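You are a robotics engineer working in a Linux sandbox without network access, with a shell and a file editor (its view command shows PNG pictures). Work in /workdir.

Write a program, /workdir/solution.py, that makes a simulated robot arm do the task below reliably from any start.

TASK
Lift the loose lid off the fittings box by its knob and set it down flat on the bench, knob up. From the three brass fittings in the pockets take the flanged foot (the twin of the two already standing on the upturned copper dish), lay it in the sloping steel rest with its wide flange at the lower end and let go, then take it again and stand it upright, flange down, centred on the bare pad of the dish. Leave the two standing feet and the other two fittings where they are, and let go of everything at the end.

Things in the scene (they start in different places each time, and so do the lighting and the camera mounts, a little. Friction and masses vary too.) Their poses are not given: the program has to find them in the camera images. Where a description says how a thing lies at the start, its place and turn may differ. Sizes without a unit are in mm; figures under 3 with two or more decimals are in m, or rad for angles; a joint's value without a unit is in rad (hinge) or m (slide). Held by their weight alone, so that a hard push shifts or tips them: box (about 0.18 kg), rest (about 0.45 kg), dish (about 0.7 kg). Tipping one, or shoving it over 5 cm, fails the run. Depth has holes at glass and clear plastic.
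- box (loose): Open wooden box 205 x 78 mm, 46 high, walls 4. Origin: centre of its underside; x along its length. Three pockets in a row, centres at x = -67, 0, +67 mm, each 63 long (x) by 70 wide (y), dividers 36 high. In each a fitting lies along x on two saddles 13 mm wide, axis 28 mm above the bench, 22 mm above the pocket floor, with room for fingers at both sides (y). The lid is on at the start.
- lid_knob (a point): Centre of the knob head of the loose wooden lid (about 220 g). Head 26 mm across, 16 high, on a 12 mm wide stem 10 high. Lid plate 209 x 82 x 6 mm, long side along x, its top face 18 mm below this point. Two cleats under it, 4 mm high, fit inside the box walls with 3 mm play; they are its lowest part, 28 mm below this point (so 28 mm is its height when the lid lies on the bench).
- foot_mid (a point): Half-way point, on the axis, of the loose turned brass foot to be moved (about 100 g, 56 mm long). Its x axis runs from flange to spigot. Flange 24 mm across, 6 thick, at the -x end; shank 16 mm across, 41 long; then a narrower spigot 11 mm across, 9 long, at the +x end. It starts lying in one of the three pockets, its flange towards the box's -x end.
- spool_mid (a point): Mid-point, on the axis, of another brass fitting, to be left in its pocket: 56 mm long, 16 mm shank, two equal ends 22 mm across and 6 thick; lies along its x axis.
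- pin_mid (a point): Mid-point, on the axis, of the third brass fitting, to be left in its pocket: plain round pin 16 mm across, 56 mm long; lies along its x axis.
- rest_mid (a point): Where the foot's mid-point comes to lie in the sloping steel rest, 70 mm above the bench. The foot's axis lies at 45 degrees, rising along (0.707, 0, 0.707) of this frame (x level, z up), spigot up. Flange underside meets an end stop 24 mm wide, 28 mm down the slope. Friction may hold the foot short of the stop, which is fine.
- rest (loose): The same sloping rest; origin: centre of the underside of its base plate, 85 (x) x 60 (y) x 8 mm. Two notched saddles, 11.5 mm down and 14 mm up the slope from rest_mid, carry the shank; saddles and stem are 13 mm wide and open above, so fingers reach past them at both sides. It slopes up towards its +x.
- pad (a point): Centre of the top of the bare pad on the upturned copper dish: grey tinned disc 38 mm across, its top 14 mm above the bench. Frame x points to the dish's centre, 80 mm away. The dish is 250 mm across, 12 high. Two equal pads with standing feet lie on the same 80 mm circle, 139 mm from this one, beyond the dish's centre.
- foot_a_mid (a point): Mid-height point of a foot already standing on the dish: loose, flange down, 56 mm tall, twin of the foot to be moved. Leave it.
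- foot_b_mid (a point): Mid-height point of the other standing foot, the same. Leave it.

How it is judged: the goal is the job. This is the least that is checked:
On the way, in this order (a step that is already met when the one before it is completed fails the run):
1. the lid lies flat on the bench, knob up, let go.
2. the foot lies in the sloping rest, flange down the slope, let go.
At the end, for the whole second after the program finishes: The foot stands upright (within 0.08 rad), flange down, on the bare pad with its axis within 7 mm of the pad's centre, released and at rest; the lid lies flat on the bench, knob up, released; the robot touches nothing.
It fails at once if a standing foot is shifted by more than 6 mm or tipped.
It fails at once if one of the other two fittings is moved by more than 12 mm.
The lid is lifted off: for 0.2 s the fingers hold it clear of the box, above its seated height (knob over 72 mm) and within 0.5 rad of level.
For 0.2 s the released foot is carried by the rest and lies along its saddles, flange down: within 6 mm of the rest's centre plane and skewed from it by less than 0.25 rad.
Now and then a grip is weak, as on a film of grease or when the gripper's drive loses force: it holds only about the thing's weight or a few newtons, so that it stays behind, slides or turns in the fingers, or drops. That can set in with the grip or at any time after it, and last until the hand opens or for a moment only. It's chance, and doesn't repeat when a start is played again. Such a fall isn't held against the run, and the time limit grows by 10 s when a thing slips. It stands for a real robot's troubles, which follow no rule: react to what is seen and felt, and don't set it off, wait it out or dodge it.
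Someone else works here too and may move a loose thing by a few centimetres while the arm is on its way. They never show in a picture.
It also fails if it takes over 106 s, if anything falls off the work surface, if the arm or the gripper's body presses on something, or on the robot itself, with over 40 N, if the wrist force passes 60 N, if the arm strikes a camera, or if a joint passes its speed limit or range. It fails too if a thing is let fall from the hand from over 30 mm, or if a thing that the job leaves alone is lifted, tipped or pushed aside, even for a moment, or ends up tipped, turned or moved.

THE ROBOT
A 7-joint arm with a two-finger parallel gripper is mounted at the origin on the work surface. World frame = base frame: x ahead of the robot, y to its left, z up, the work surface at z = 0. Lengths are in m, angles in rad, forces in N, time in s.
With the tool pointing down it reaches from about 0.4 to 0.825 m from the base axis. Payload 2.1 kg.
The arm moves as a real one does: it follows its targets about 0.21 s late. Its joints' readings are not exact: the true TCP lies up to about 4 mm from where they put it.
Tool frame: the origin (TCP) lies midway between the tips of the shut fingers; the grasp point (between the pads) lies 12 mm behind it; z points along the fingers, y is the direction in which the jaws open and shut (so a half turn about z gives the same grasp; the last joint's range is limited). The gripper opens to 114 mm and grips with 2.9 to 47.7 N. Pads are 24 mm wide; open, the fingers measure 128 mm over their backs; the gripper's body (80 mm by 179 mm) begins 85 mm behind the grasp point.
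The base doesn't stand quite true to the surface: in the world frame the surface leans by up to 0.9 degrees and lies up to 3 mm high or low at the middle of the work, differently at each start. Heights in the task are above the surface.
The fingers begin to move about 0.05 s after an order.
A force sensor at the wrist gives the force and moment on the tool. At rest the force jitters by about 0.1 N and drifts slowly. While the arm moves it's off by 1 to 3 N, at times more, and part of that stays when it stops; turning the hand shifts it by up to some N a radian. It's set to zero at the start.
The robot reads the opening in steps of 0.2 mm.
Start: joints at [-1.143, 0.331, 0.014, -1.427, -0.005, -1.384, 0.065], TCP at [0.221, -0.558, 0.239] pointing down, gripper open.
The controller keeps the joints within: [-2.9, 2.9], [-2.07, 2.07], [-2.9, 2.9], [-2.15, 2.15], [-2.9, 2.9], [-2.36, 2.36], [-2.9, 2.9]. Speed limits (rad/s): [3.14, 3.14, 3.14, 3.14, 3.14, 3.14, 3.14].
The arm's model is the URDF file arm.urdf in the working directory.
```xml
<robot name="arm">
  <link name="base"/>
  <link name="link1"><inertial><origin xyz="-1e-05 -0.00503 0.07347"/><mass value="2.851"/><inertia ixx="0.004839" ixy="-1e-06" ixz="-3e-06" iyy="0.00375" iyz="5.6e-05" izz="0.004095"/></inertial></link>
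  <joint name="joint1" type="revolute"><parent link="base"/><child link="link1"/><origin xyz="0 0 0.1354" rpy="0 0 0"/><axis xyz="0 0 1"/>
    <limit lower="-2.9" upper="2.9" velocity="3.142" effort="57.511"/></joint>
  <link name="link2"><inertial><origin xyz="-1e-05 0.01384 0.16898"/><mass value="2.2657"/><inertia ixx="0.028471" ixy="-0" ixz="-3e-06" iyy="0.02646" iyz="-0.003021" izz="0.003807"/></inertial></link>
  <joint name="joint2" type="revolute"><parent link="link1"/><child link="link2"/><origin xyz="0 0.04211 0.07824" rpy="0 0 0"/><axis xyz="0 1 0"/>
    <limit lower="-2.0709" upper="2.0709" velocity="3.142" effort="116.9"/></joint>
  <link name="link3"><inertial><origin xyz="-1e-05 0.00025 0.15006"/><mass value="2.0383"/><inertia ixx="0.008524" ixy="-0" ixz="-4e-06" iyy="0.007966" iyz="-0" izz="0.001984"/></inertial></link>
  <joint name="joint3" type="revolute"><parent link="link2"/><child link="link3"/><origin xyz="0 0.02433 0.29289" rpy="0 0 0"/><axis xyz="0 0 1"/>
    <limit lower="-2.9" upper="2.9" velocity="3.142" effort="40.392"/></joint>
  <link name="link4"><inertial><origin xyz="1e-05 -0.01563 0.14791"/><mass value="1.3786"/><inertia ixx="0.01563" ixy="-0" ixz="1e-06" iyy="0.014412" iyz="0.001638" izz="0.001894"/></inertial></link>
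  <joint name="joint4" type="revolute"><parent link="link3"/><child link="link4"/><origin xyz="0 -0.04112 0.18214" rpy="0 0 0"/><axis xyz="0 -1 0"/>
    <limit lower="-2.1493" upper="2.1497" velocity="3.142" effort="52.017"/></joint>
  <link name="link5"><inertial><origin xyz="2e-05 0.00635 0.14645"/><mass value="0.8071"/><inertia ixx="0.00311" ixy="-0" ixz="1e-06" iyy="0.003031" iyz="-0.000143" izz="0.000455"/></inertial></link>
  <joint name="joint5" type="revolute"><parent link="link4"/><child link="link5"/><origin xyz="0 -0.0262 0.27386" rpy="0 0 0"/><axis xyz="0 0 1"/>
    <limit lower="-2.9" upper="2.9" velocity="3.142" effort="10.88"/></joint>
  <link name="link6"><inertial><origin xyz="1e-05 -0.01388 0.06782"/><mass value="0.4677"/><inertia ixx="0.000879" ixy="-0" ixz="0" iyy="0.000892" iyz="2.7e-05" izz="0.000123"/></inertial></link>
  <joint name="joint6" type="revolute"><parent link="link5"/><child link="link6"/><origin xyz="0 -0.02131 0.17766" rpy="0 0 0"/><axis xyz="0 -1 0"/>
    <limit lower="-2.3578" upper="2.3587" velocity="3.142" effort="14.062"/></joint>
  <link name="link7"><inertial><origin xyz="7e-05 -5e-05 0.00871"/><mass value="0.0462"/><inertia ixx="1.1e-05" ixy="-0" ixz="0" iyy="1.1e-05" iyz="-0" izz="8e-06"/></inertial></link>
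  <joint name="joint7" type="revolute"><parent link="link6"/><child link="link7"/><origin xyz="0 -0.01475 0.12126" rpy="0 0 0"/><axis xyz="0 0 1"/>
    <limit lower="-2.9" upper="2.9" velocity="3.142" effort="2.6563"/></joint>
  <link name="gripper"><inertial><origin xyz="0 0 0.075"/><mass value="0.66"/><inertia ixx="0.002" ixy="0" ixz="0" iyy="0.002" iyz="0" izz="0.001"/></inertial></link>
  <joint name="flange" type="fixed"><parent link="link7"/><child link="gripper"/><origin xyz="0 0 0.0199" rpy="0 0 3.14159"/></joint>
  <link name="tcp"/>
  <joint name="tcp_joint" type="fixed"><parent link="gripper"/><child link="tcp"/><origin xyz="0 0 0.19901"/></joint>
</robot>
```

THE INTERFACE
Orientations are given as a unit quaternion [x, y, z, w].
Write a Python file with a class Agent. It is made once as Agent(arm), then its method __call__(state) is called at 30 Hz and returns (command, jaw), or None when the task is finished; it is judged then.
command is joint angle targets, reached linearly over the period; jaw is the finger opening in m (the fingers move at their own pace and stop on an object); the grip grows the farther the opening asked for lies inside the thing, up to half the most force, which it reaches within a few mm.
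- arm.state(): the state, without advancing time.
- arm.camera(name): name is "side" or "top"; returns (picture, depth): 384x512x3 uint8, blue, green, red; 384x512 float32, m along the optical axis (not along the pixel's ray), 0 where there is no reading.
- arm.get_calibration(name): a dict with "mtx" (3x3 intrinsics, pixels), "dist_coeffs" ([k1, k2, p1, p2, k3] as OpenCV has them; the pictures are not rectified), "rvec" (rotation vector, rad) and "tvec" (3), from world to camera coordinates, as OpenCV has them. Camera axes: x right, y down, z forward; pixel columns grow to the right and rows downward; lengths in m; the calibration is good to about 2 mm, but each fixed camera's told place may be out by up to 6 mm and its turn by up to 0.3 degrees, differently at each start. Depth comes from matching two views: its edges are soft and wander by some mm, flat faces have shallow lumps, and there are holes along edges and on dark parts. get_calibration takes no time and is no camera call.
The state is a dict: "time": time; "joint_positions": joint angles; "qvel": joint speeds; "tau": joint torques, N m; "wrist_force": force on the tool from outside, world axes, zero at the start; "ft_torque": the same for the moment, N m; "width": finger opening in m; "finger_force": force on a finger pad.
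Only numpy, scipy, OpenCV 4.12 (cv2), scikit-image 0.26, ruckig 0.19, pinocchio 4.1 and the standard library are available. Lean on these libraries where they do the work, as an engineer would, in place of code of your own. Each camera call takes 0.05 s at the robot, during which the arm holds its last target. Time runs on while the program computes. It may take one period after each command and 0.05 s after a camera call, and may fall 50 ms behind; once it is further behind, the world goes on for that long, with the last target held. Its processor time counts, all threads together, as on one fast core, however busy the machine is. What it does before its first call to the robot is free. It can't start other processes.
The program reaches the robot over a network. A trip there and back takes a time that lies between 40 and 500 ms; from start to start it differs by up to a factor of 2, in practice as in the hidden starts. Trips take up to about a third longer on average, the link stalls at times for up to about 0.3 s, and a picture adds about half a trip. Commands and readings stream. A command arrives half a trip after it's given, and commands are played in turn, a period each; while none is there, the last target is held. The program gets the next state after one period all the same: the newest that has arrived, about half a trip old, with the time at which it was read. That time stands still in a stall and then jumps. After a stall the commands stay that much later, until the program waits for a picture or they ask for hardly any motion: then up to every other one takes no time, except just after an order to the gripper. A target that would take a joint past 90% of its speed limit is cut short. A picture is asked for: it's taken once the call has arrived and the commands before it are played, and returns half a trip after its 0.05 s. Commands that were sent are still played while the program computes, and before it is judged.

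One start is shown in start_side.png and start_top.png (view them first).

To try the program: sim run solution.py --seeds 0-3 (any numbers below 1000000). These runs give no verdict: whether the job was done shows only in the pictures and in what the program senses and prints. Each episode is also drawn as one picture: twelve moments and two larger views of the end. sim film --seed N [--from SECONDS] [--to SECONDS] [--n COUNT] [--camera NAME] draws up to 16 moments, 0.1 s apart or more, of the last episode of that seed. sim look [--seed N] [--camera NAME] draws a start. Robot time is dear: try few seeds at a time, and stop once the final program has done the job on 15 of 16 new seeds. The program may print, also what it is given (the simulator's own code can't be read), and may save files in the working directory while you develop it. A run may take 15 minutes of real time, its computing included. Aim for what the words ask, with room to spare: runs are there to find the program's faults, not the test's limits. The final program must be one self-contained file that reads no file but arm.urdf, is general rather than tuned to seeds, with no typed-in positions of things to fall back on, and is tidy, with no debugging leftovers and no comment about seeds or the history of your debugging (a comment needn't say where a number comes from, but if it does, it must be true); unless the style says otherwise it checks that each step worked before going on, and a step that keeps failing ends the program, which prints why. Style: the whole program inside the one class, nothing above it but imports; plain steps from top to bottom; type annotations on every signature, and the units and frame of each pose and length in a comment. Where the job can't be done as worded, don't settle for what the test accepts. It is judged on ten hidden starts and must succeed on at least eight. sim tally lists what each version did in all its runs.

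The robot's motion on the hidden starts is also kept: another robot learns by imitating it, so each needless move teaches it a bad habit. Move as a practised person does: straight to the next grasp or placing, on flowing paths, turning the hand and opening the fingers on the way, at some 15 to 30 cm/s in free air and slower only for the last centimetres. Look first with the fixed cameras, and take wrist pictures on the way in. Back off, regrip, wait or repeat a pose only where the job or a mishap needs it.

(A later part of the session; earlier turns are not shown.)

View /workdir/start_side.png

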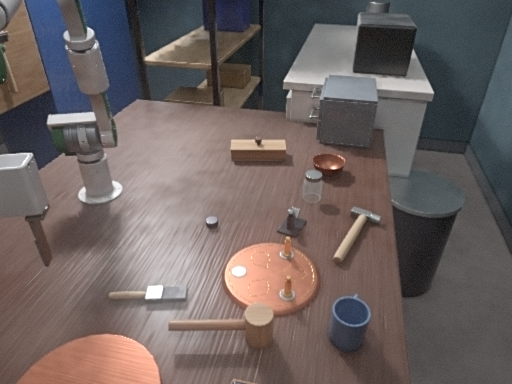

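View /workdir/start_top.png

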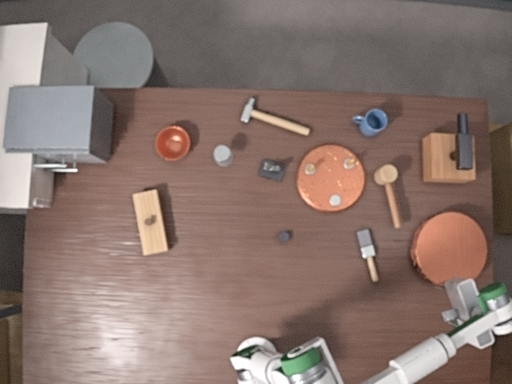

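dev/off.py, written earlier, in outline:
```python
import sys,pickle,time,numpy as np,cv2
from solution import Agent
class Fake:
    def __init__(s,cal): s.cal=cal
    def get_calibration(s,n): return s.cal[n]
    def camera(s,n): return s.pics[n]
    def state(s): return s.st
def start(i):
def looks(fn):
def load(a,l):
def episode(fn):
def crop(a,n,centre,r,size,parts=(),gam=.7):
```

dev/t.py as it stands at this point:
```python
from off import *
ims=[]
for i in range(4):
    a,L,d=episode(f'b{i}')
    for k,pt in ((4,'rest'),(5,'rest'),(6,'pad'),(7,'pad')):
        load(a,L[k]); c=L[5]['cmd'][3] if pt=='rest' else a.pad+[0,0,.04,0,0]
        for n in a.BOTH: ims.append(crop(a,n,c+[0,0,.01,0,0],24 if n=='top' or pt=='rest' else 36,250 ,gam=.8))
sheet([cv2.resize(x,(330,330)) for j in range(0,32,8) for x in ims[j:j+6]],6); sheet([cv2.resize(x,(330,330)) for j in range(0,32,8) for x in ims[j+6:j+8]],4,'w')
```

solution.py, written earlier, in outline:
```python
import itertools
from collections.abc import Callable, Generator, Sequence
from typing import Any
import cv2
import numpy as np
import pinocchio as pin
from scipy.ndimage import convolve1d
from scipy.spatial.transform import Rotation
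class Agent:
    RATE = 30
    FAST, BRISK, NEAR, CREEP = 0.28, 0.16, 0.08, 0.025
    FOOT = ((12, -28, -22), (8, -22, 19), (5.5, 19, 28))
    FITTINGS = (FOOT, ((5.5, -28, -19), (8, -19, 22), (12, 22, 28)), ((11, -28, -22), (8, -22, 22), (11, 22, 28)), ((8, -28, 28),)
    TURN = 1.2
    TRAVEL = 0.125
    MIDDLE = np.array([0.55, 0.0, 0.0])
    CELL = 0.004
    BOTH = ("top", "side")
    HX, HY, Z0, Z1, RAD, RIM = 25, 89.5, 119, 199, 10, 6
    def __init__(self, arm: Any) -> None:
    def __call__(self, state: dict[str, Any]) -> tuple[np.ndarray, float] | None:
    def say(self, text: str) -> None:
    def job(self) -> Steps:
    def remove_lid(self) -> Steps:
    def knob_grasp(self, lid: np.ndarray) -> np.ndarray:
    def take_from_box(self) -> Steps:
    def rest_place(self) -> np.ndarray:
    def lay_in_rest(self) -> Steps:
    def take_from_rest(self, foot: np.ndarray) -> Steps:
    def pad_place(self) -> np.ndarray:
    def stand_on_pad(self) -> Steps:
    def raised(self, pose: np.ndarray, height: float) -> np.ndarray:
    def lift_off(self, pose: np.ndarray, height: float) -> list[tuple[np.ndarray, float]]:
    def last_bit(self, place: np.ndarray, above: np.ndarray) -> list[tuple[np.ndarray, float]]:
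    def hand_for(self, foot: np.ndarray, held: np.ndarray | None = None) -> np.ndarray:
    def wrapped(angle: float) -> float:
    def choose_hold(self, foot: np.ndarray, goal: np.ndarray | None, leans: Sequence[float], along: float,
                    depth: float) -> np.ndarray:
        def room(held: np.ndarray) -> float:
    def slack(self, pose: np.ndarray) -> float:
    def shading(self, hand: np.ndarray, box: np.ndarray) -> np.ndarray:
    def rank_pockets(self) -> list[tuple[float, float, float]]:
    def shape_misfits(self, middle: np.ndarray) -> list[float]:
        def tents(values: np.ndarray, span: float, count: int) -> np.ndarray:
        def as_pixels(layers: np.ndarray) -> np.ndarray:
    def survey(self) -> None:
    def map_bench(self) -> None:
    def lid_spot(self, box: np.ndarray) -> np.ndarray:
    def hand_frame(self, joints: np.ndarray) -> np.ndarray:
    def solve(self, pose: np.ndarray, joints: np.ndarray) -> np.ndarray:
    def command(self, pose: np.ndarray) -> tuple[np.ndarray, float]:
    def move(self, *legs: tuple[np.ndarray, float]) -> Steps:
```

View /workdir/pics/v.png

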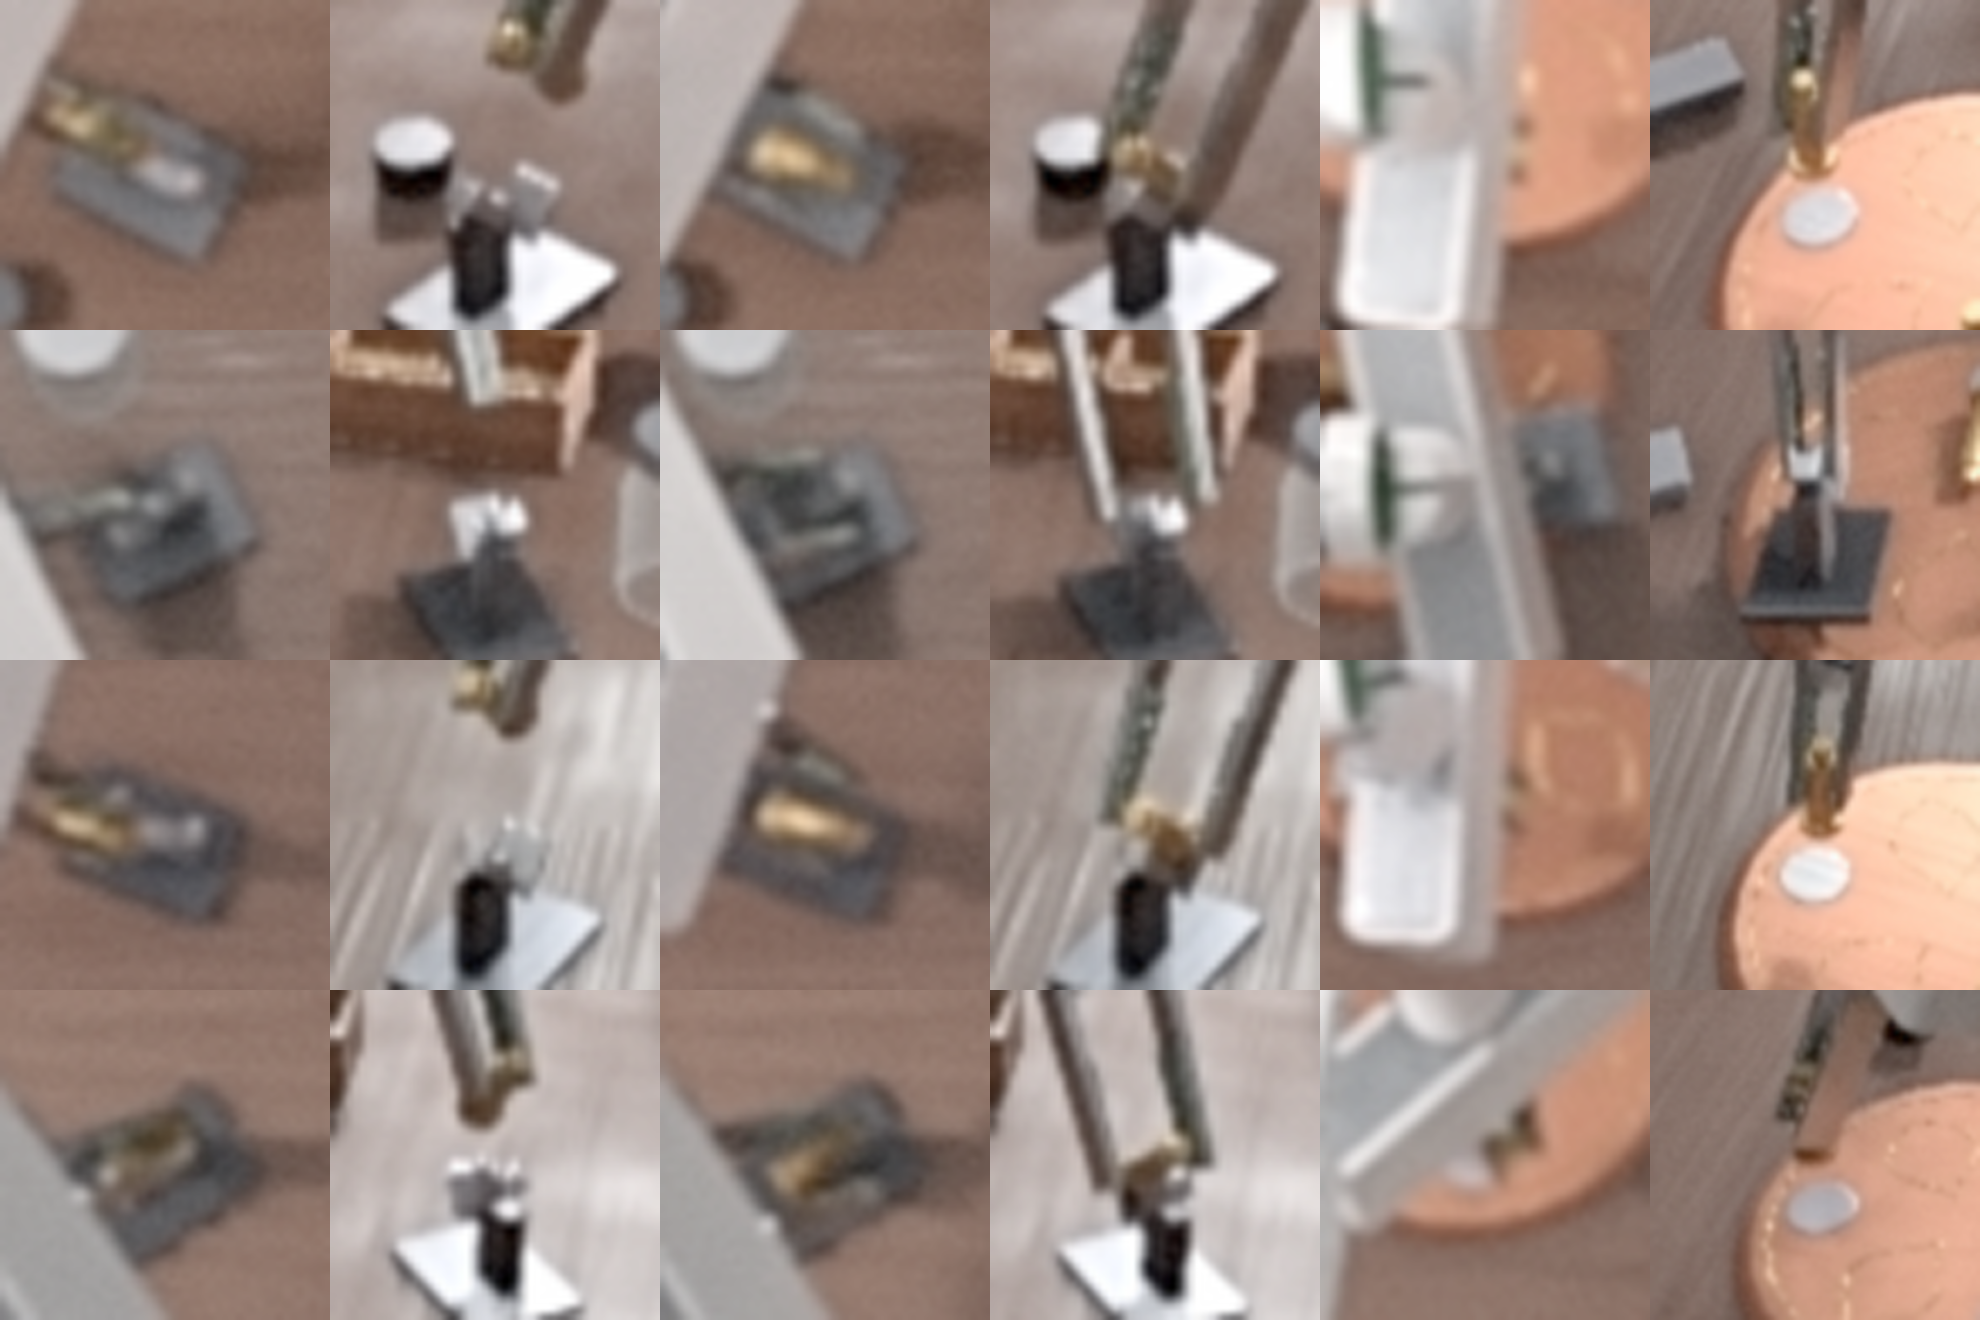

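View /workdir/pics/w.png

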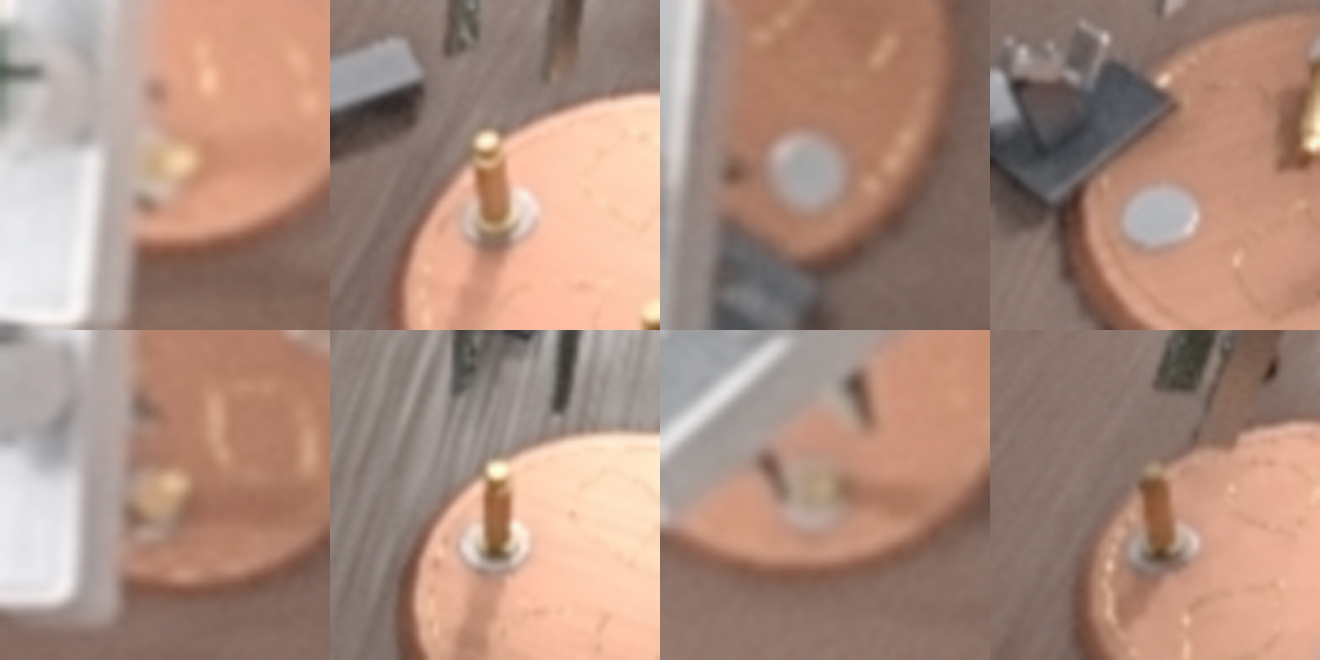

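```bash
cd /workdir; export OMP_NUM_THREADS=1; cat > dev/log.py <<'E'
from off import *
d,L=looks(sys.argv[1]); a=Agent(Fake(d['cal'])); k=0
for x in d['calls']:
    if x[0]=='tick': st=x[1]
    if x[0]=='cam' and float(sys.argv[2])<st['time']<float(sys.argv[3]): print('cam')
    if x[0]=='cmd' and float(sys.argv[2])<st['time']<float(sys.argv[3]):
        a.base=x[4]; k+=1
        if k%int(sys.argv[4])==0: print(round(st['time'],2),(x[3][:3]*1000).round(1),x[3][3:].round(2),(a.hand_frame(st['joint_positions'])[:3,3]*1000).round(1),st['wrist_force'].round(1),round(st['width']*1000,1),round(st['finger_force'],1),x[2])
E
python dev/log.py b1 15.6 18.5 2; python dev/log.py b0 27.9 31.5 3; sim film --seed 1 --from 16 --to 18.4 --n 8
cat > dev/t.py <<'E'
from off import *
for i in (0,2,3):
    a,L,d=episode(f'b{i}')
    load(a,L[7]); a.base=L[7]['cmd'][4]; cov=a.hand_covers()
    m=lambda p,e:a.foot_model(p,e)+a.pad_model(a.pad,e)
    f=a.fit(m,a.pad+[0,0,.042,0,-np.pi/2],[.005,.005,0,0,0],covers=cov); print(i,'final',(f-a.pad)[:3]*1000)
E
python dev/t.py
```

```text
15.65 [506.1 275.4  22.1] [-0.11  0.17] [506.2 275.1  23.8] [ 0.7  2.1 -0.9] 36.1 0.0 0.0
15.71 [506.1 275.4  22.1] [-0.11  0.17] [506.2 275.1  23.2] [ 0.6  2.2 -0.8] 36.1 0.0 0.0
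15.78 [506.1 275.4  22.1] [-0.11  0.17] [506.3 275.2  22.7] [ 0.7  2.3 -0.9] 36.1 0.0 0.0
15.87 [506.1 275.4  22.1] [-0.11  0.17] [506.3 275.2  22.4] [ 0.7  2.1 -0.7] 36.1 0.0 0.0
15.93 [506.1 275.4  22.1] [-0.11  0.17] [506.3 275.2  22.3] [ 0.7  2.4 -0.8] 33.8 0.0 0.0
15.99 [506.1 275.4  22.1] [-0.11  0.17] [506.3 275.2  22.3] [ 0.7  2.1 -0.7] 26.6 0.0 0.0
16.07 [506.1 275.4  22.1] [-0.11  0.17] [506.2 274.7  22.2] [-0.1  1.  -0.8] 17.0 0.4 0.0
16.13 [506.1 275.4  22.1] [-0.11  0.17] [506.3 274.4  22.1] [ 0.4  1.3 -0.3] 15.4 23.8 0.0
16.18 [506.1 275.4  22.3] [-0.11  0.17] [506.4 274.3  22.1] [0.3 2.  0. ] 15.4 23.9 0.0
16.24 [506.1 275.4  23.1] [-0.11  0.17] [506.4 274.3  22.1] [0.6 2.  0.1] 15.4 23.9 0.0
16.33 [506.1 275.4  24.8] [-0.11  0.17] [506.4 274.4  22.1] [ 0.9  1.6 -0.1] 15.8 4.8 0.0
16.39 [506.1 275.4  27.8] [-0.11  0.17] [506.4 274.4  22.1] [ 0.7  1.8 -0.2] 15.8 4.4 0.0
16.45 [506.1 275.4  32.7] [-0.11  0.17] [506.4 274.3  22.1] [ 0.8  1.7 -0.2] 15.8 4.3 0.0
16.52 [506.1 275.4  40.4] [-0.11  0.17] [506.4 274.4  22.1] [ 0.7  1.4 -0.3] 15.8 4.3 0.0
16.55 [506.1 275.4  52. ] [-0.11  0.17] [506.4 274.4  22.1] [ 0.7  1.6 -0.3] 15.8 4.3 0.0
16.67 [506.1 275.4  67.1] [-0.11  0.17] [506.3 274.4  22.2] [ 1.3  1.7 -0.4] 15.8 4.3 0.0
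16.73 [506.2 275.2  84.5] [-0.11  0.17] [504.9 274.6  22.3] [ 1.3  2.1 -0.8] 15.8 4.3 0.0
16.78 [507.1 274.  100.9] [-0.12  0.16] [503.6 274.6  22.9] [ 1.1  2.2 -1.7] 15.8 4.3 0.0
16.87 [509.8 270.5 113.2] [-0.14  0.15] [502.6 274.8  27.5] [ 1.3  2.  -2.3] 15.8 4.3 0.0
16.93 [514.8 263.9 120.2] [-0.17  0.12] [502.8 274.9  35.4] [1.  1.3 1. ] 8.6 0.1 0.0
16.98 [521.8 254.7 122.5] [-0.23  0.08] [504.3 275.9  42.8] [0.8 2.  0.1] 3.0 0.0 0.0
17.06 [529.9 244.1 122.2] [-0.29  0.03] [504.5 276.3  56.7] [ 0.6  2.1 -1.7] 0.7 0.0 0.0
17.13 [538.2 233.  121.2] [-0.35 -0.02] [505.  276.9  72.8] [ 0.8  3.1 -0.8] 0.5 0.0 0.0
17.2 [546.6 222.  120.2] [-0.42 -0.07] [505.8 277.1  87.1] [ 0.4  3.6 -1.6] 0.5 0.0 0.0
17.24 [555.  211.  119.2] [-0.48 -0.12] [507.3 275.6  95.3] [ 1.   1.8 -1.5] 0.5 0.0 0.0
17.32 [563.4 199.9 118.2] [-0.54 -0.16] [513.4 270.1 109. ] [ 1.2  1.7 -1.7] 0.5 0.0 0.0
17.38 [571.7 188.9 117.2] [-0.61 -0.21] [517.9 265.3 114.7] [ 0.5  1.2 -1.1] 0.5 0.0 0.0
17.45 [580.1 177.8 116.2] [-0.67 -0.26] [525.1 255.7 119.1] [0.8 2.3 1.1] 0.5 0.0 0.0
17.52 [588.5 166.8 115.2] [-0.73 -0.31] [532.2 245.9 120.7] [ 1.6  2.5 -0.3] 0.5 0.0 0.0
17.59 [596.9 155.8 114.2] [-0.8  -0.36] [540.7 234.  121. ] [ 0.3  2.7 -0.4] 0.5 0.0 0.0
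17.66 [605.2 144.7 113.2] [-0.86 -0.41] [547.3 222.3 120.7] [ 0.   2.1 -0.2] 0.5 0.0 0.0
17.73 [613.6 133.7 112.2] [-0.92 -0.46] [555.9 209.2 119.7] [1.2 3.3 0.2] 0.5 0.0 0.0
17.78 [621.9 122.8 111.3] [-0.98 -0.51] [562.2 200.1 119.2] [0.4 1.3 0.1] 0.5 0.0 0.0
17.86 [629.4 112.8 110.4] [-1.04 -0.55] [571.7 186.7 118.3] [2.6 1.8 0.9] 0.5 0.0 0.0
17.92 [635.3 105.1 109.7] [-1.09 -0.58] [579.1 176.6 119. ] [1.  1.8 0.4] 0.5 0.0 0.0
17.98 [638.9 100.4 109.2] [-1.11 -0.6 ] [587.5 165.8 118.9] [-0.3  1.2  0.1] 0.5 0.0 0.0
18.05 [640.4  98.4 109.1] [-1.12 -0.61] [596.  155.6 118.1] [0.8 2.3 0.8] 0.5 0.0 0.0
18.12 [640.8  97.9 109. ] [-1.13 -0.62] [604.8 143.9 115.4] [-0.3  1.5  0.8] 0.5 0.0 0.0
18.2 [640.8  97.9 109. ] [-1.13 -0.62] [613.5 132.1 113.5] [0.7 1.5 1. ] 0.5 0.0 0.0
18.27 [640.8  97.9 109. ] [-1.13 -0.62] [621.  122.6 112.5] [0.3 1.7 1.1] 0.5 0.0 0.0
18.29 [640.8  97.9 109. ] [-1.13 -0.62] [623.6 119.5 112.1] [ 0.2  1.5 -0. ] 0.5 0.0 0.0
18.38 [640.8  97.9 109. ] [-1.13 -0.62] [631.1 110.1 111.2] [0.1 1.1 0.9] 0.5 0.0 0.0
cam
cam
18.46 [640.3  97.6 109.9] [-1.13 -0.62] [634.7 105.  111.9] [-0.5  1.1  0.6] 0.5 0.0 0.0
28.05 [ 450.2 -372.6   70.6] [-1.71 -0.44] [ 451.2 -371.8   72.3] [ 0.9 -0.9 -1.8] 15.4 23.9 0.0
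28.17 [ 449.9 -372.5   64.2] [-1.71 -0.44] [ 450.8 -372.3   72.2] [ 1.3 -0.7 -2. ] 15.4 23.9 0.0
28.26 [ 449.5 -372.3   54.1] [-1.71 -0.44] [ 450.7 -372.5   72.2] [ 0.9 -0.9 -2.2] 15.4 23.8 0.0
28.32 [ 449.3 -372.2   44.7] [-1.71 -0.44] [ 450.4 -372.5   72. ] [ 0.9 -0.7 -2. ] 15.4 23.8 0.0
28.42 [ 449.3 -372.2   38.4] [-1.71 -0.44] [ 450.4 -372.6   70.6] [ 0.7 -1.1 -1.3] 15.4 23.8 0.0
28.42 [ 449.3 -372.2   34.5] [-1.71 -0.44] [ 450.4 -372.6   70.6] [ 0.7 -1.1 -1.3] 15.4 23.8 0.0
28.42 [ 449.3 -372.2   32.4] [-1.71 -0.44] [ 450.4 -372.6   70.6] [ 0.7 -1.1 -1.3] 15.4 23.8 0.0
28.73 [ 449.3 -372.2   31.4] [-1.71 -0.44] [ 449.3 -372.1   52.3] [ 0.8 -0.7 -2.4] 15.4 23.9 0.0
28.87 [ 449.3 -372.2   31.2] [-1.71 -0.44] [ 449.5 -372.2   48.7] [ 0.6 -0.9 -1.8] 15.4 23.8 0.0
28.96 [ 449.3 -372.2   31.1] [-1.71 -0.44] [ 449.7 -372.2   45.3] [ 1.2 -0.7 -1.4] 15.4 23.9 0.0
29.04 [ 449.3 -372.2   31.1] [-1.71 -0.44] [ 449.6 -372.1   41.4] [ 1.3 -1.  -2.1] 15.4 23.9 0.0
29.16 [ 449.3 -372.2   31.1] [-1.71 -0.44] [ 449.4 -372.    36.7] [ 1.8 -1.6 -1.7] 15.4 23.9 0.0
29.27 [ 449.3 -372.2   31.1] [-1.71 -0.44] [ 449.4 -372.1   33.9] [1.3 0.7 1.4] 15.4 23.9 0.0
29.37 [ 449.3 -372.2   31.1] [-1.71 -0.44] [ 449.7 -372.9   33.8] [ 1.1 -0.2  3.9] 15.4 23.9 0.0
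29.47 [ 449.3 -372.2   31.1] [-1.71 -0.44] [ 449.7 -373.2   33.8] [1.2 0.3 5.3] 15.4 23.9 0.0
29.57 [ 449.3 -372.2   31.1] [-1.71 -0.44] [ 449.7 -373.3   33.8] [1.1 0.1 5.5] 15.4 23.8 0.0
29.65 [ 449.3 -372.2   31.1] [-1.71 -0.44] [ 449.7 -373.4   33.8] [1.3 0.3 5.3] 15.4 23.9 0.0
29.75 [ 449.3 -372.2   31.1] [-1.71 -0.44] [ 449.7 -373.4   33.8] [1.4 0.5 5.6] 15.4 23.9 0.0
29.87 [ 449.3 -372.2   31.1] [-1.71 -0.44] [ 449.7 -373.4   33.8] [1.2 0.4 5.7] 15.4 23.8 0.0
29.95 [ 449.3 -372.2   31.1] [-1.71 -0.44] [ 449.7 -373.4   33.8] [1.2 0.4 5.5] 15.4 23.9 0.0
30.03 [ 449.3 -372.2   31.1] [-1.71 -0.44] [ 449.7 -373.4   33.8] [1.2 0.4 5.7] 15.4 23.9 0.0
30.15 [ 449.3 -372.2   31.1] [-1.71 -0.44] [ 449.7 -373.4   33.8] [1.1 0.3 5.7] 15.4 23.9 0.0
30.15 [ 449.3 -372.2   31.1] [-1.71 -0.44] [ 449.7 -373.4   33.8] [1.1 0.3 5.7] 15.4 23.9 0.0
30.36 [ 449.3 -372.2   31.1] [-1.71 -0.44] [ 449.7 -373.4   33.8] [1.1 0.3 5.6] 15.4 23.8 0.0
30.47 [ 449.3 -372.2   31.1] [-1.71 -0.44] [ 449.7 -373.4   33.8] [1.3 0.5 5.6] 15.4 23.9 0.0
30.54 [ 449.3 -372.2   31.1] [-1.71 -0.44] [ 449.7 -373.4   33.8] [1.3 0.4 5.7] 15.4 23.8 0.0
30.65 [ 449.3 -372.2   31.1] [-1.71 -0.44] [ 449.7 -373.4   33.8] [1.4 0.5 5.7] 15.4 23.8 0.0
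30.77 [ 449.3 -372.2   31.1] [-1.71 -0.44] [ 449.7 -373.4   33.8] [1.2 0.3 5.7] 15.4 23.9 0.0
30.85 [ 449.3 -372.2   31.1] [-1.71 -0.44] [ 449.7 -373.4   33.8] [1.4 0.5 5.7] 15.4 23.9 0.0
30.95 [ 449.3 -372.2   31.1] [-1.71 -0.44] [ 449.7 -373.4   33.8] [1.2 0.4 5.8] 15.4 23.9 0.045
31.07 [ 449.3 -372.2   31.1] [-1.71 -0.44] [ 449.7 -373.4   33.8] [1.3 0.4 5.8] 15.4 23.9 0.045
31.17 [ 449.3 -372.2   31.1] [-1.71 -0.44] [ 449.7 -373.4   33.7] [ 1.1 -1.5  2.3] 16.1 1.3 0.045
31.25 [ 449.3 -372.2   31.1] [-1.71 -0.44] [ 449.8 -372.5   31.6] [ 1.3 -0.6 -1.8] 23.8 0.0 0.045
31.37 [ 449.3 -372.1   31.2] [-1.71 -0.44] [ 449.4 -372.3   30.9] [ 1.2 -1.2 -1.2] 38.9 0.0 0.045
31.45 [ 449.4 -371.5   32.6] [-1.71 -0.44] [ 449.4 -372.2   30.8] [ 1.3 -1.2 -1. ] 44.0 0.0 0.045
picture: /workdir/pics/part_0_1.png
0 final [ 0.288 -4.537 42.   ]
2 final [ 1.159 -0.756 42.   ]
3 final [ 2.607 -6.007 42.   ]
```

```bash
cd /workdir; export OMP_NUM_THREADS=1; cat > dev/t.py <<'E'
from off import *
ims=[];im2=[]
for i in (0,2,3):
    a,L,d=episode(f'b{i}')
    for k,kb in((1,2),(4,5),(6,7)):
        load(a,L[k]); a.base=L[kb]['cmd'][4]
        for n in a.BOTH:
            H=a.hand_frame(L[k]['st_'+n]['joint_positions']); w=a.state['width']*500
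            im2.append(crop(a,n,H@[0,0,.11,1],45 if (k,n)!=(6,'side') else 65,330*2//1 if 0 else 495,a.body_model(H,eye(a,n))+a.placed(H,[a.block((-12,12),(g*w,g*(w+7)),(0,100)) for g in(-1,1)])))
    load(a,L[7]); a.base=L[7]['cmd'][4]; cov=a.hand_covers()
    m=lambda p,e:a.foot_model(p,e)+a.pad_model(a.pad,e); p=a.pad+[0,0,.042,0,-np.pi/2]
    f=a.fit(m,p,[.005,.005,0,0,0],covers=cov); print(i,'final',(f-a.pad)[:3]*1000)
    ims+=[crop(a,'side',p,20,450,m(x,eye(a,'side')),1) for x in(p,f)]+[crop(a,'side',p,20,450,(),1)]+[crop(a,'top',p,14,450,m(p,eye(a,'top')),1)]
sheet(ims,4); sheet(im2[:6]+im2[12:],4,'w')
E
python dev/t.py
```

View /workdir/pics/v.png

View /workdir/pics/w.png

```text
0 final [ 0.288 -4.537 42.   ]
2 final [ 1.159 -0.756 42.   ]
3 final [ 2.607 -6.007 42.   ]
```

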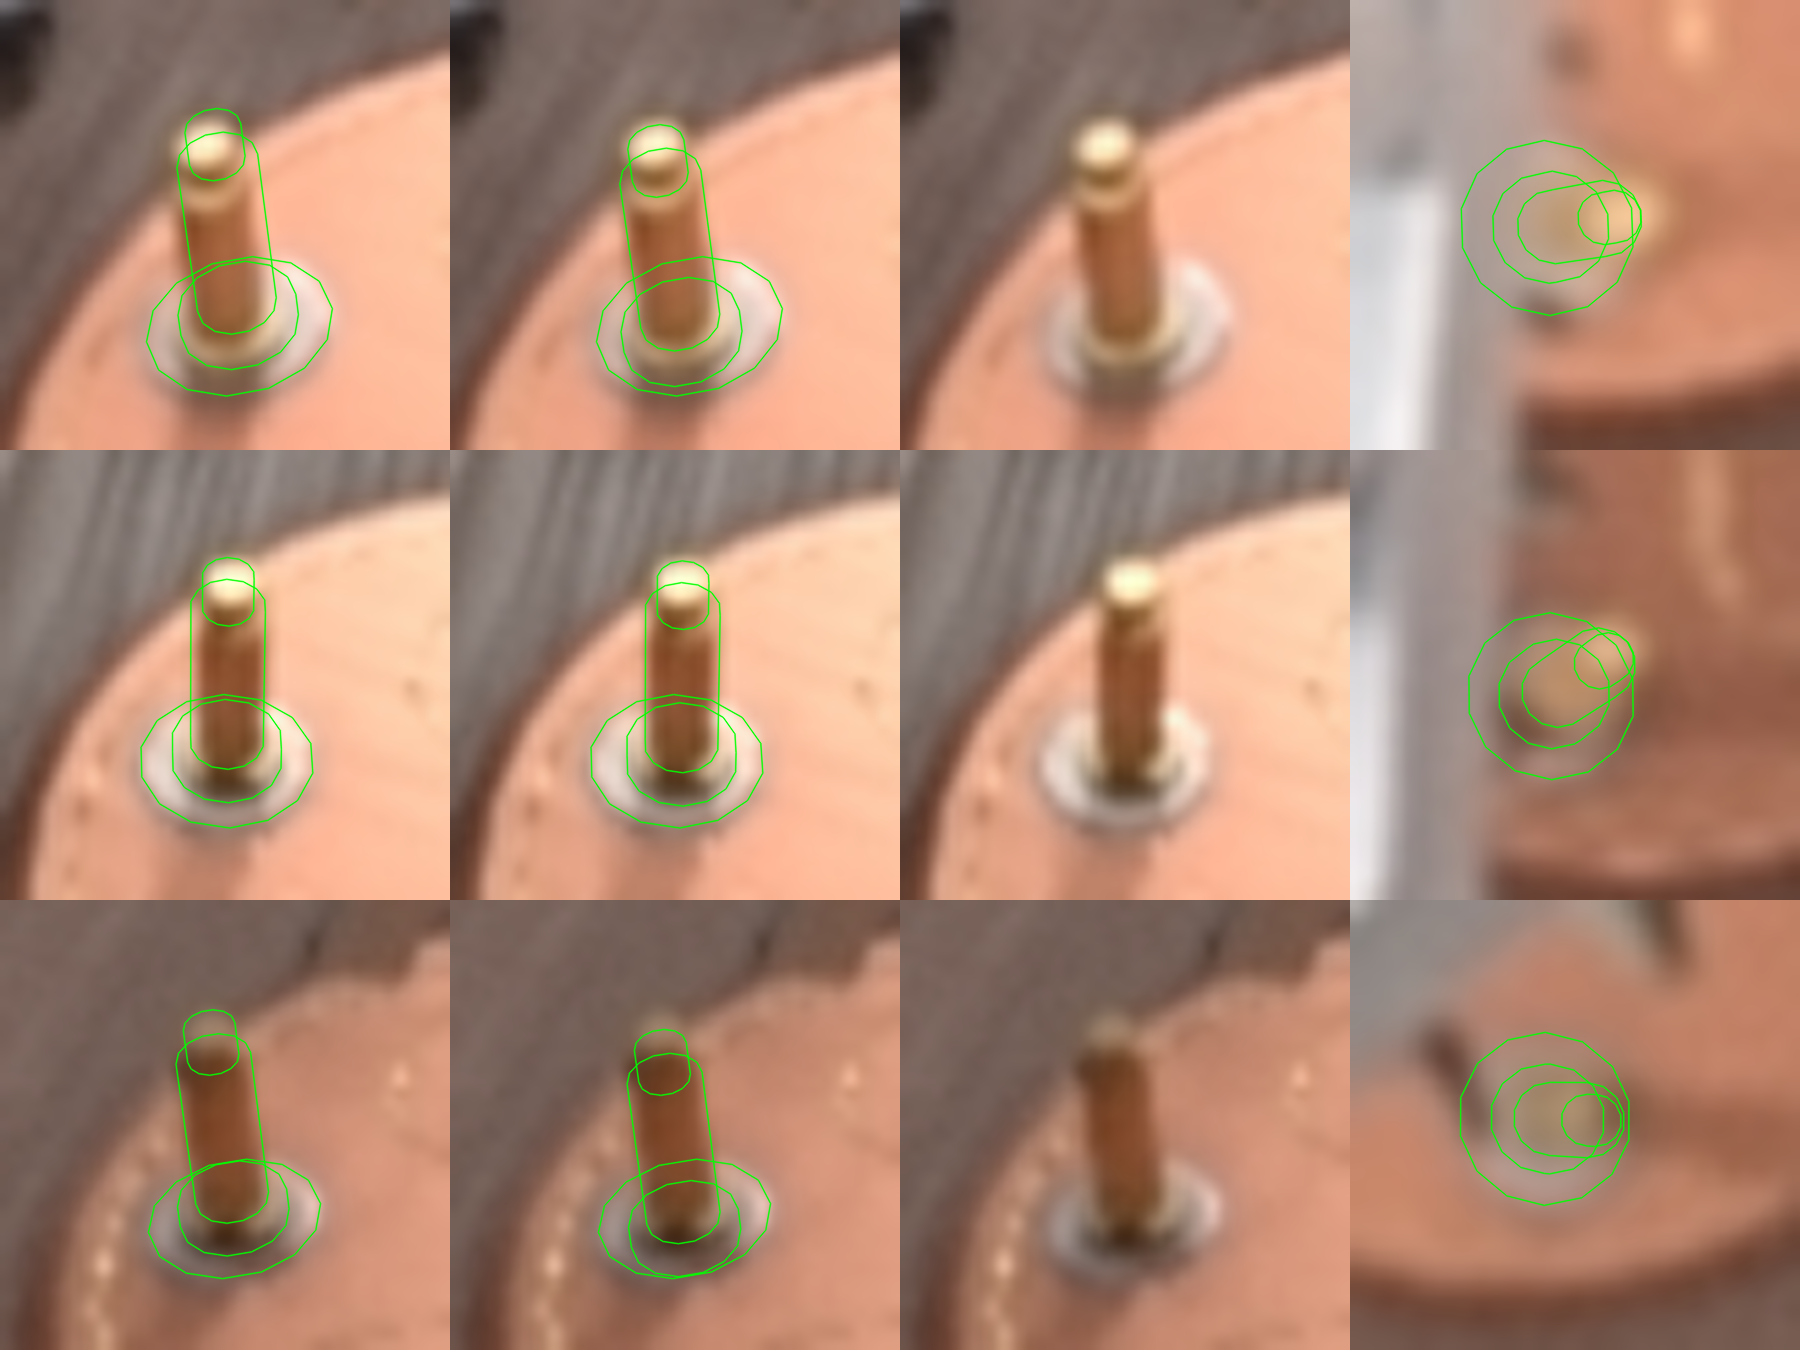

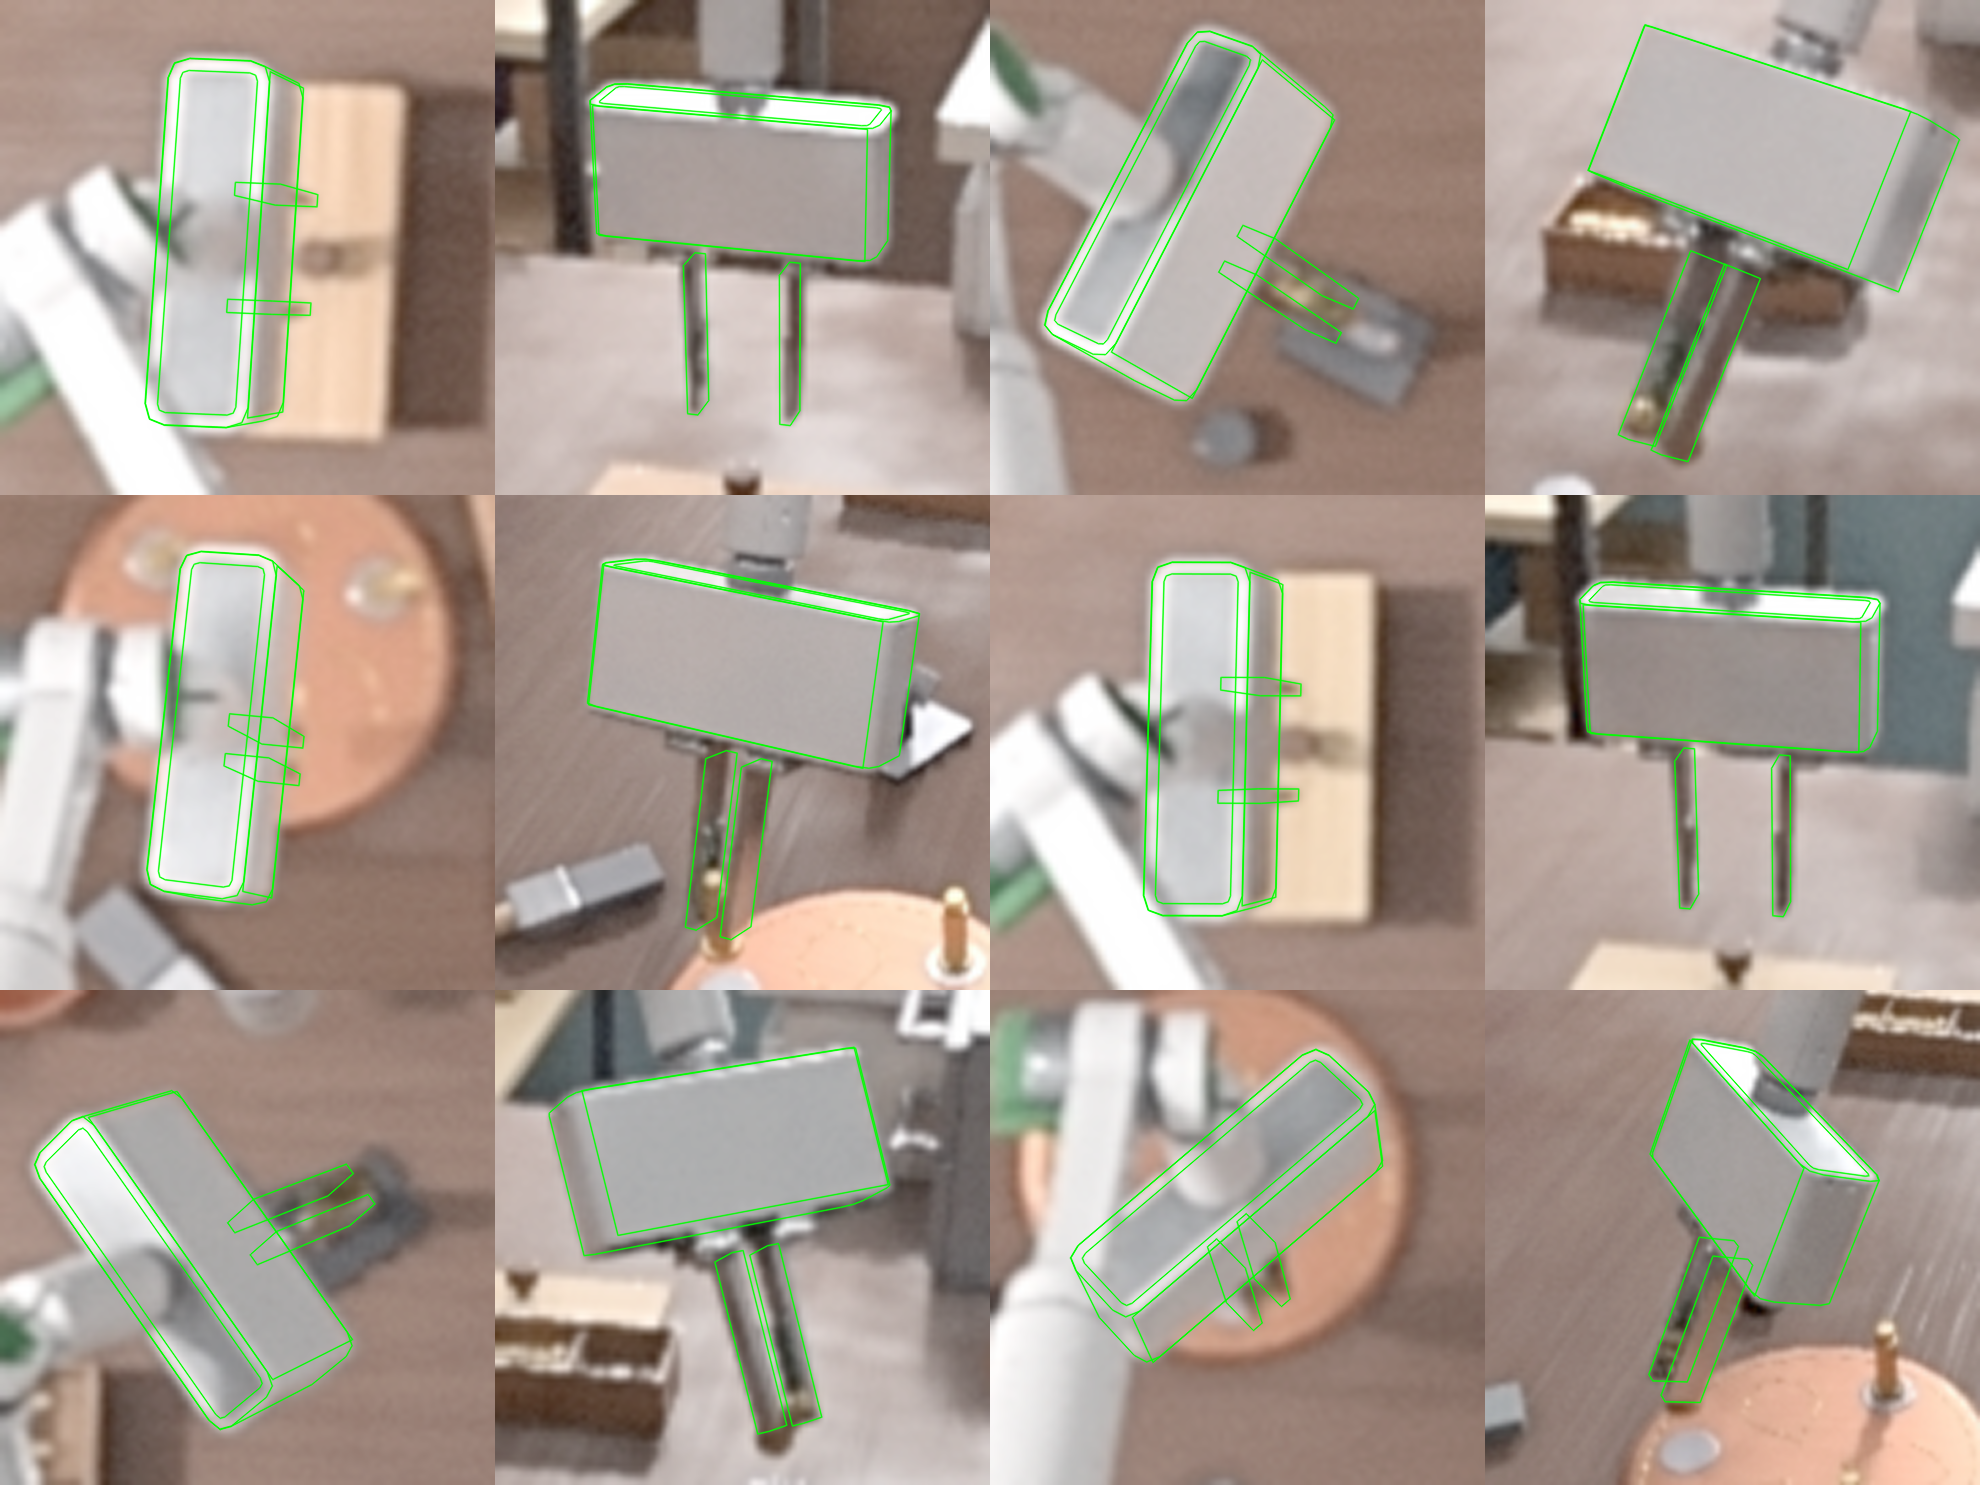

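```bash
cd /workdir; export OMP_NUM_THREADS=1; cat > dev/hand.py <<'E'
from off import *
from multiprocessing import Pool
import solution
B=dict(HX=25,HY=89.5,Z0=119,Z1=199,RAD=10,RIM=6,CH=0,FING=0,GAM=1.,END=5,CIN=2,BOT=0)
def body_model(self,hand,eye):
    def slab(inset,z):
        x,y,r=self.HX-self.RAD,self.HY-self.RAD,self.RAD-inset
        return np.vstack([self.block((-x-r*c,x+r*c),(-y-r*s,y+r*s),z) for c,s in((1,0),(.74,.74),(0,1))])
    view=(eye-hand[:3,3])@hand[:3,:3]*1000; sh=self.Z1-self.CH; parts=[]
    face=self.block((np.sign(view[0])*self.HX,),(self.END-self.HY,self.HY-self.END),(self.Z0,sh))
    cap=np.vstack([slab(self.CIN,(self.Z1,)),slab(0,(sh,))]) if self.CH else slab(0,(self.Z1,))
    if abs(view[0])>self.HX+20: parts.append(face)
    if view[2]>self.Z1+20: parts=[slab(self.RIM,(self.Z1,))]+parts+[cap,slab(0,(self.Z0,sh))]
    else: parts+=[slab(0,(self.Z0,sh)),cap]
    if self.BOT and view[2]<self.Z0-20: parts.insert(0,slab(1,(self.Z0,)))
    if self.FING:
        h=self.state['width']*500
        fs=[np.vstack([self.block((-12,12),(s*(h+1),s*(h+7)),(0,)),self.block((-12,12),(s*(h+2),s*(h+11)),(105,))]) for s in np.sign(view[1])*np.array([1,-1])]
        car=self.block((-20,20),(-h-32,h+32),(103,self.Z0))
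        parts=parts+[car]+fs
    return self.placed(hand,parts)
Agent.body_model=body_model
tp=Agent.take_pictures
def take(self):
    tp(self)
    for n,cam in self.cams.items():
        p=cv2.remap(self.arm.pics[n][0],*cam['maps'],cv2.INTER_CUBIC).astype(np.float32); p=(p/255)**self.GAM*255
        c=cv2.cvtColor(p,cv2.COLOR_BGR2YCrCb); c[...,0]=cv2.GaussianBlur(c[...,0],(0,0),.5); cam['colour']=c
Agent.take_pictures=take; Agent.say=lambda s,t:None
def one(var):
    for k,v in {**B,**var}.items(): setattr(Agent,k,v)
    out=[];ld=[]
    for fn,ks in [(f'b{i}',(1,2,4,5,6,7)) for i in range(4)]+[(f'a{i}',(1,2,4,4,5,5)) for i in(4,5)]:
        a,L,d=episode(fn); base=a.base.copy(); o=[]
        for k in ks:
            load(a,L[k])
            for n in a.BOTH: a.cams[n]['state']=L[k]['st_'+n]
            a.base=base.copy(); a.sight_hand(.012); o.append((a.base-base)[:3,3]*1000)
            if k==1 and fn[0]=='b': ld.append((a.find_again(a.lid_model,a.lid)[0]-a.lid)[1]*1000)
        out.append(o)
    o=np.array(out); f=lambda x:f'{x.mean(0).round(1)}±{x.std(0).round(1)}'
    s=f"{var}\n   2-1 {f(o[:4,1]-o[:4,0])} 5-4 {f(o[:4,3]-o[:4,2])} 7-6 {f(o[:4,5]-o[:4,4])} | rest-box {f(o[:4,2:4].mean(1)-o[:4,:2].mean(1))} pad-rest {f(o[:,4:].mean(1)-o[:,2:4].mean(1))} lid {np.mean(ld):.1f}"
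    return s+('\n'+str(o.reshape(len(o),-1).round(1)) if len(sys.argv)>2 else '')
if __name__=='__main__':
    for s in Pool(4).map(one,eval(sys.argv[1])): print(s)
E
python dev/hand.py "[dict(GAM=g,CH=c,FING=f,BOT=1) for g in(1,1.6,2.2) for c in(0,4) for f in(0,1)]"; python dev/hand.py "[dict(GAM=1.6,CH=4,FING=1,BOT=1)]" 1
```

```text
{'GAM': 1.6, 'CH': 4, 'FING': 1, 'BOT': 1}
   2-1 [0.4 1.1 0.3]±[0.4 0.2 0.7] 5-4 [ 0.7 -1.3  1.3]±[0.1 0.6 2.9] 7-6 [ 0.7 -0.8  0.2]±[0.3 0.6 0.7] | rest-box [-0.1  0.5 -3.8]±[0.7 1.1 2.6] pad-rest [ 0.4 -1.6  0.7]±[0.2 2.1 1.1] lid -1.7
[[ 2.5  2.8  8.9  2.6  4.3  9.8  1.5  6.5  3.   2.2  4.7  1.4  2.   5.4  3.5  2.7  3.8  4.1]
 [-1.9  6.8  4.3 -1.7  7.7  5.4 -1.6  6.3  1.7 -1.   6.   7.  -1.3  6.3  3.2 -0.2  6.   2.7]
 [ 6.6  5.2  7.9  7.6  6.2  7.8  5.8  7.1  3.1  6.6  5.8  1.7  6.1  4.3  4.   6.5  4.   3.7]
 [ 2.   1.9 -1.5  2.4  2.7 -2.2  2.4  3.7 -5.5  3.1  1.8 -2.7  3.3  1.  -3.   3.8 -0.1 -1.8]
 [-3.  -0.4  0.7 -1.5  3.   1.  -0.4  5.3 -3.  -0.4  5.3 -3.   0.  -0.2 -2.2  0.  -0.2 -2.2]
 [-1.9 -4.   3.3 -0.7 -1.7  5.  -0.4 -0.9  2.  -0.4 -0.9  2.  -0.2  0.5  2.  -0.2  0.5  2. ]]
multiprocessing.pool.RemoteTraceback: 
"""
Traceback (most recent call last):
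  File "/workdir/dev/hand.py", line 38, in one
    a.base=base.copy(); a.sight_hand(.012); o.append((a.base-base)[:3,3]*1000)
                        ~~~~~~~~~~~~^^^^^^
  File "/workdir/solution.py", line 671, in sight_hand
    shift = self.fit(model, shift, [0.01, 0.01, 0.01, 0, 0], covers=wrist)
  File "/workdir/solution.py", line 638, in fit
    np.einsum("nk,nkc->nc", self.draw(name, model(pose + nudge, eye), window)[used] - shares, colours)
                            ~~~~~~~~~~~~~~~~~~~~~~~~~~~~~~~~~~~~~~~~~~~~~~~~~~~~~~~~^~~~~~~~
ValueError: operands could not be broadcast together with shapes (2668,5) (2668,4) 
"""

The above exception was the direct cause of the following exception:

Traceback (most recent call last):
  File "/workdir/dev/hand.py", line 45, in <module>
    for s in Pool(4).map(one,eval(sys.argv[1])): print(s)
             ~~~~~~~~~~~^^^^^^^^^^^^^^^^^^^^^^^
ValueError: operands could not be broadcast together with shapes (2668,5) (2668,4)
```

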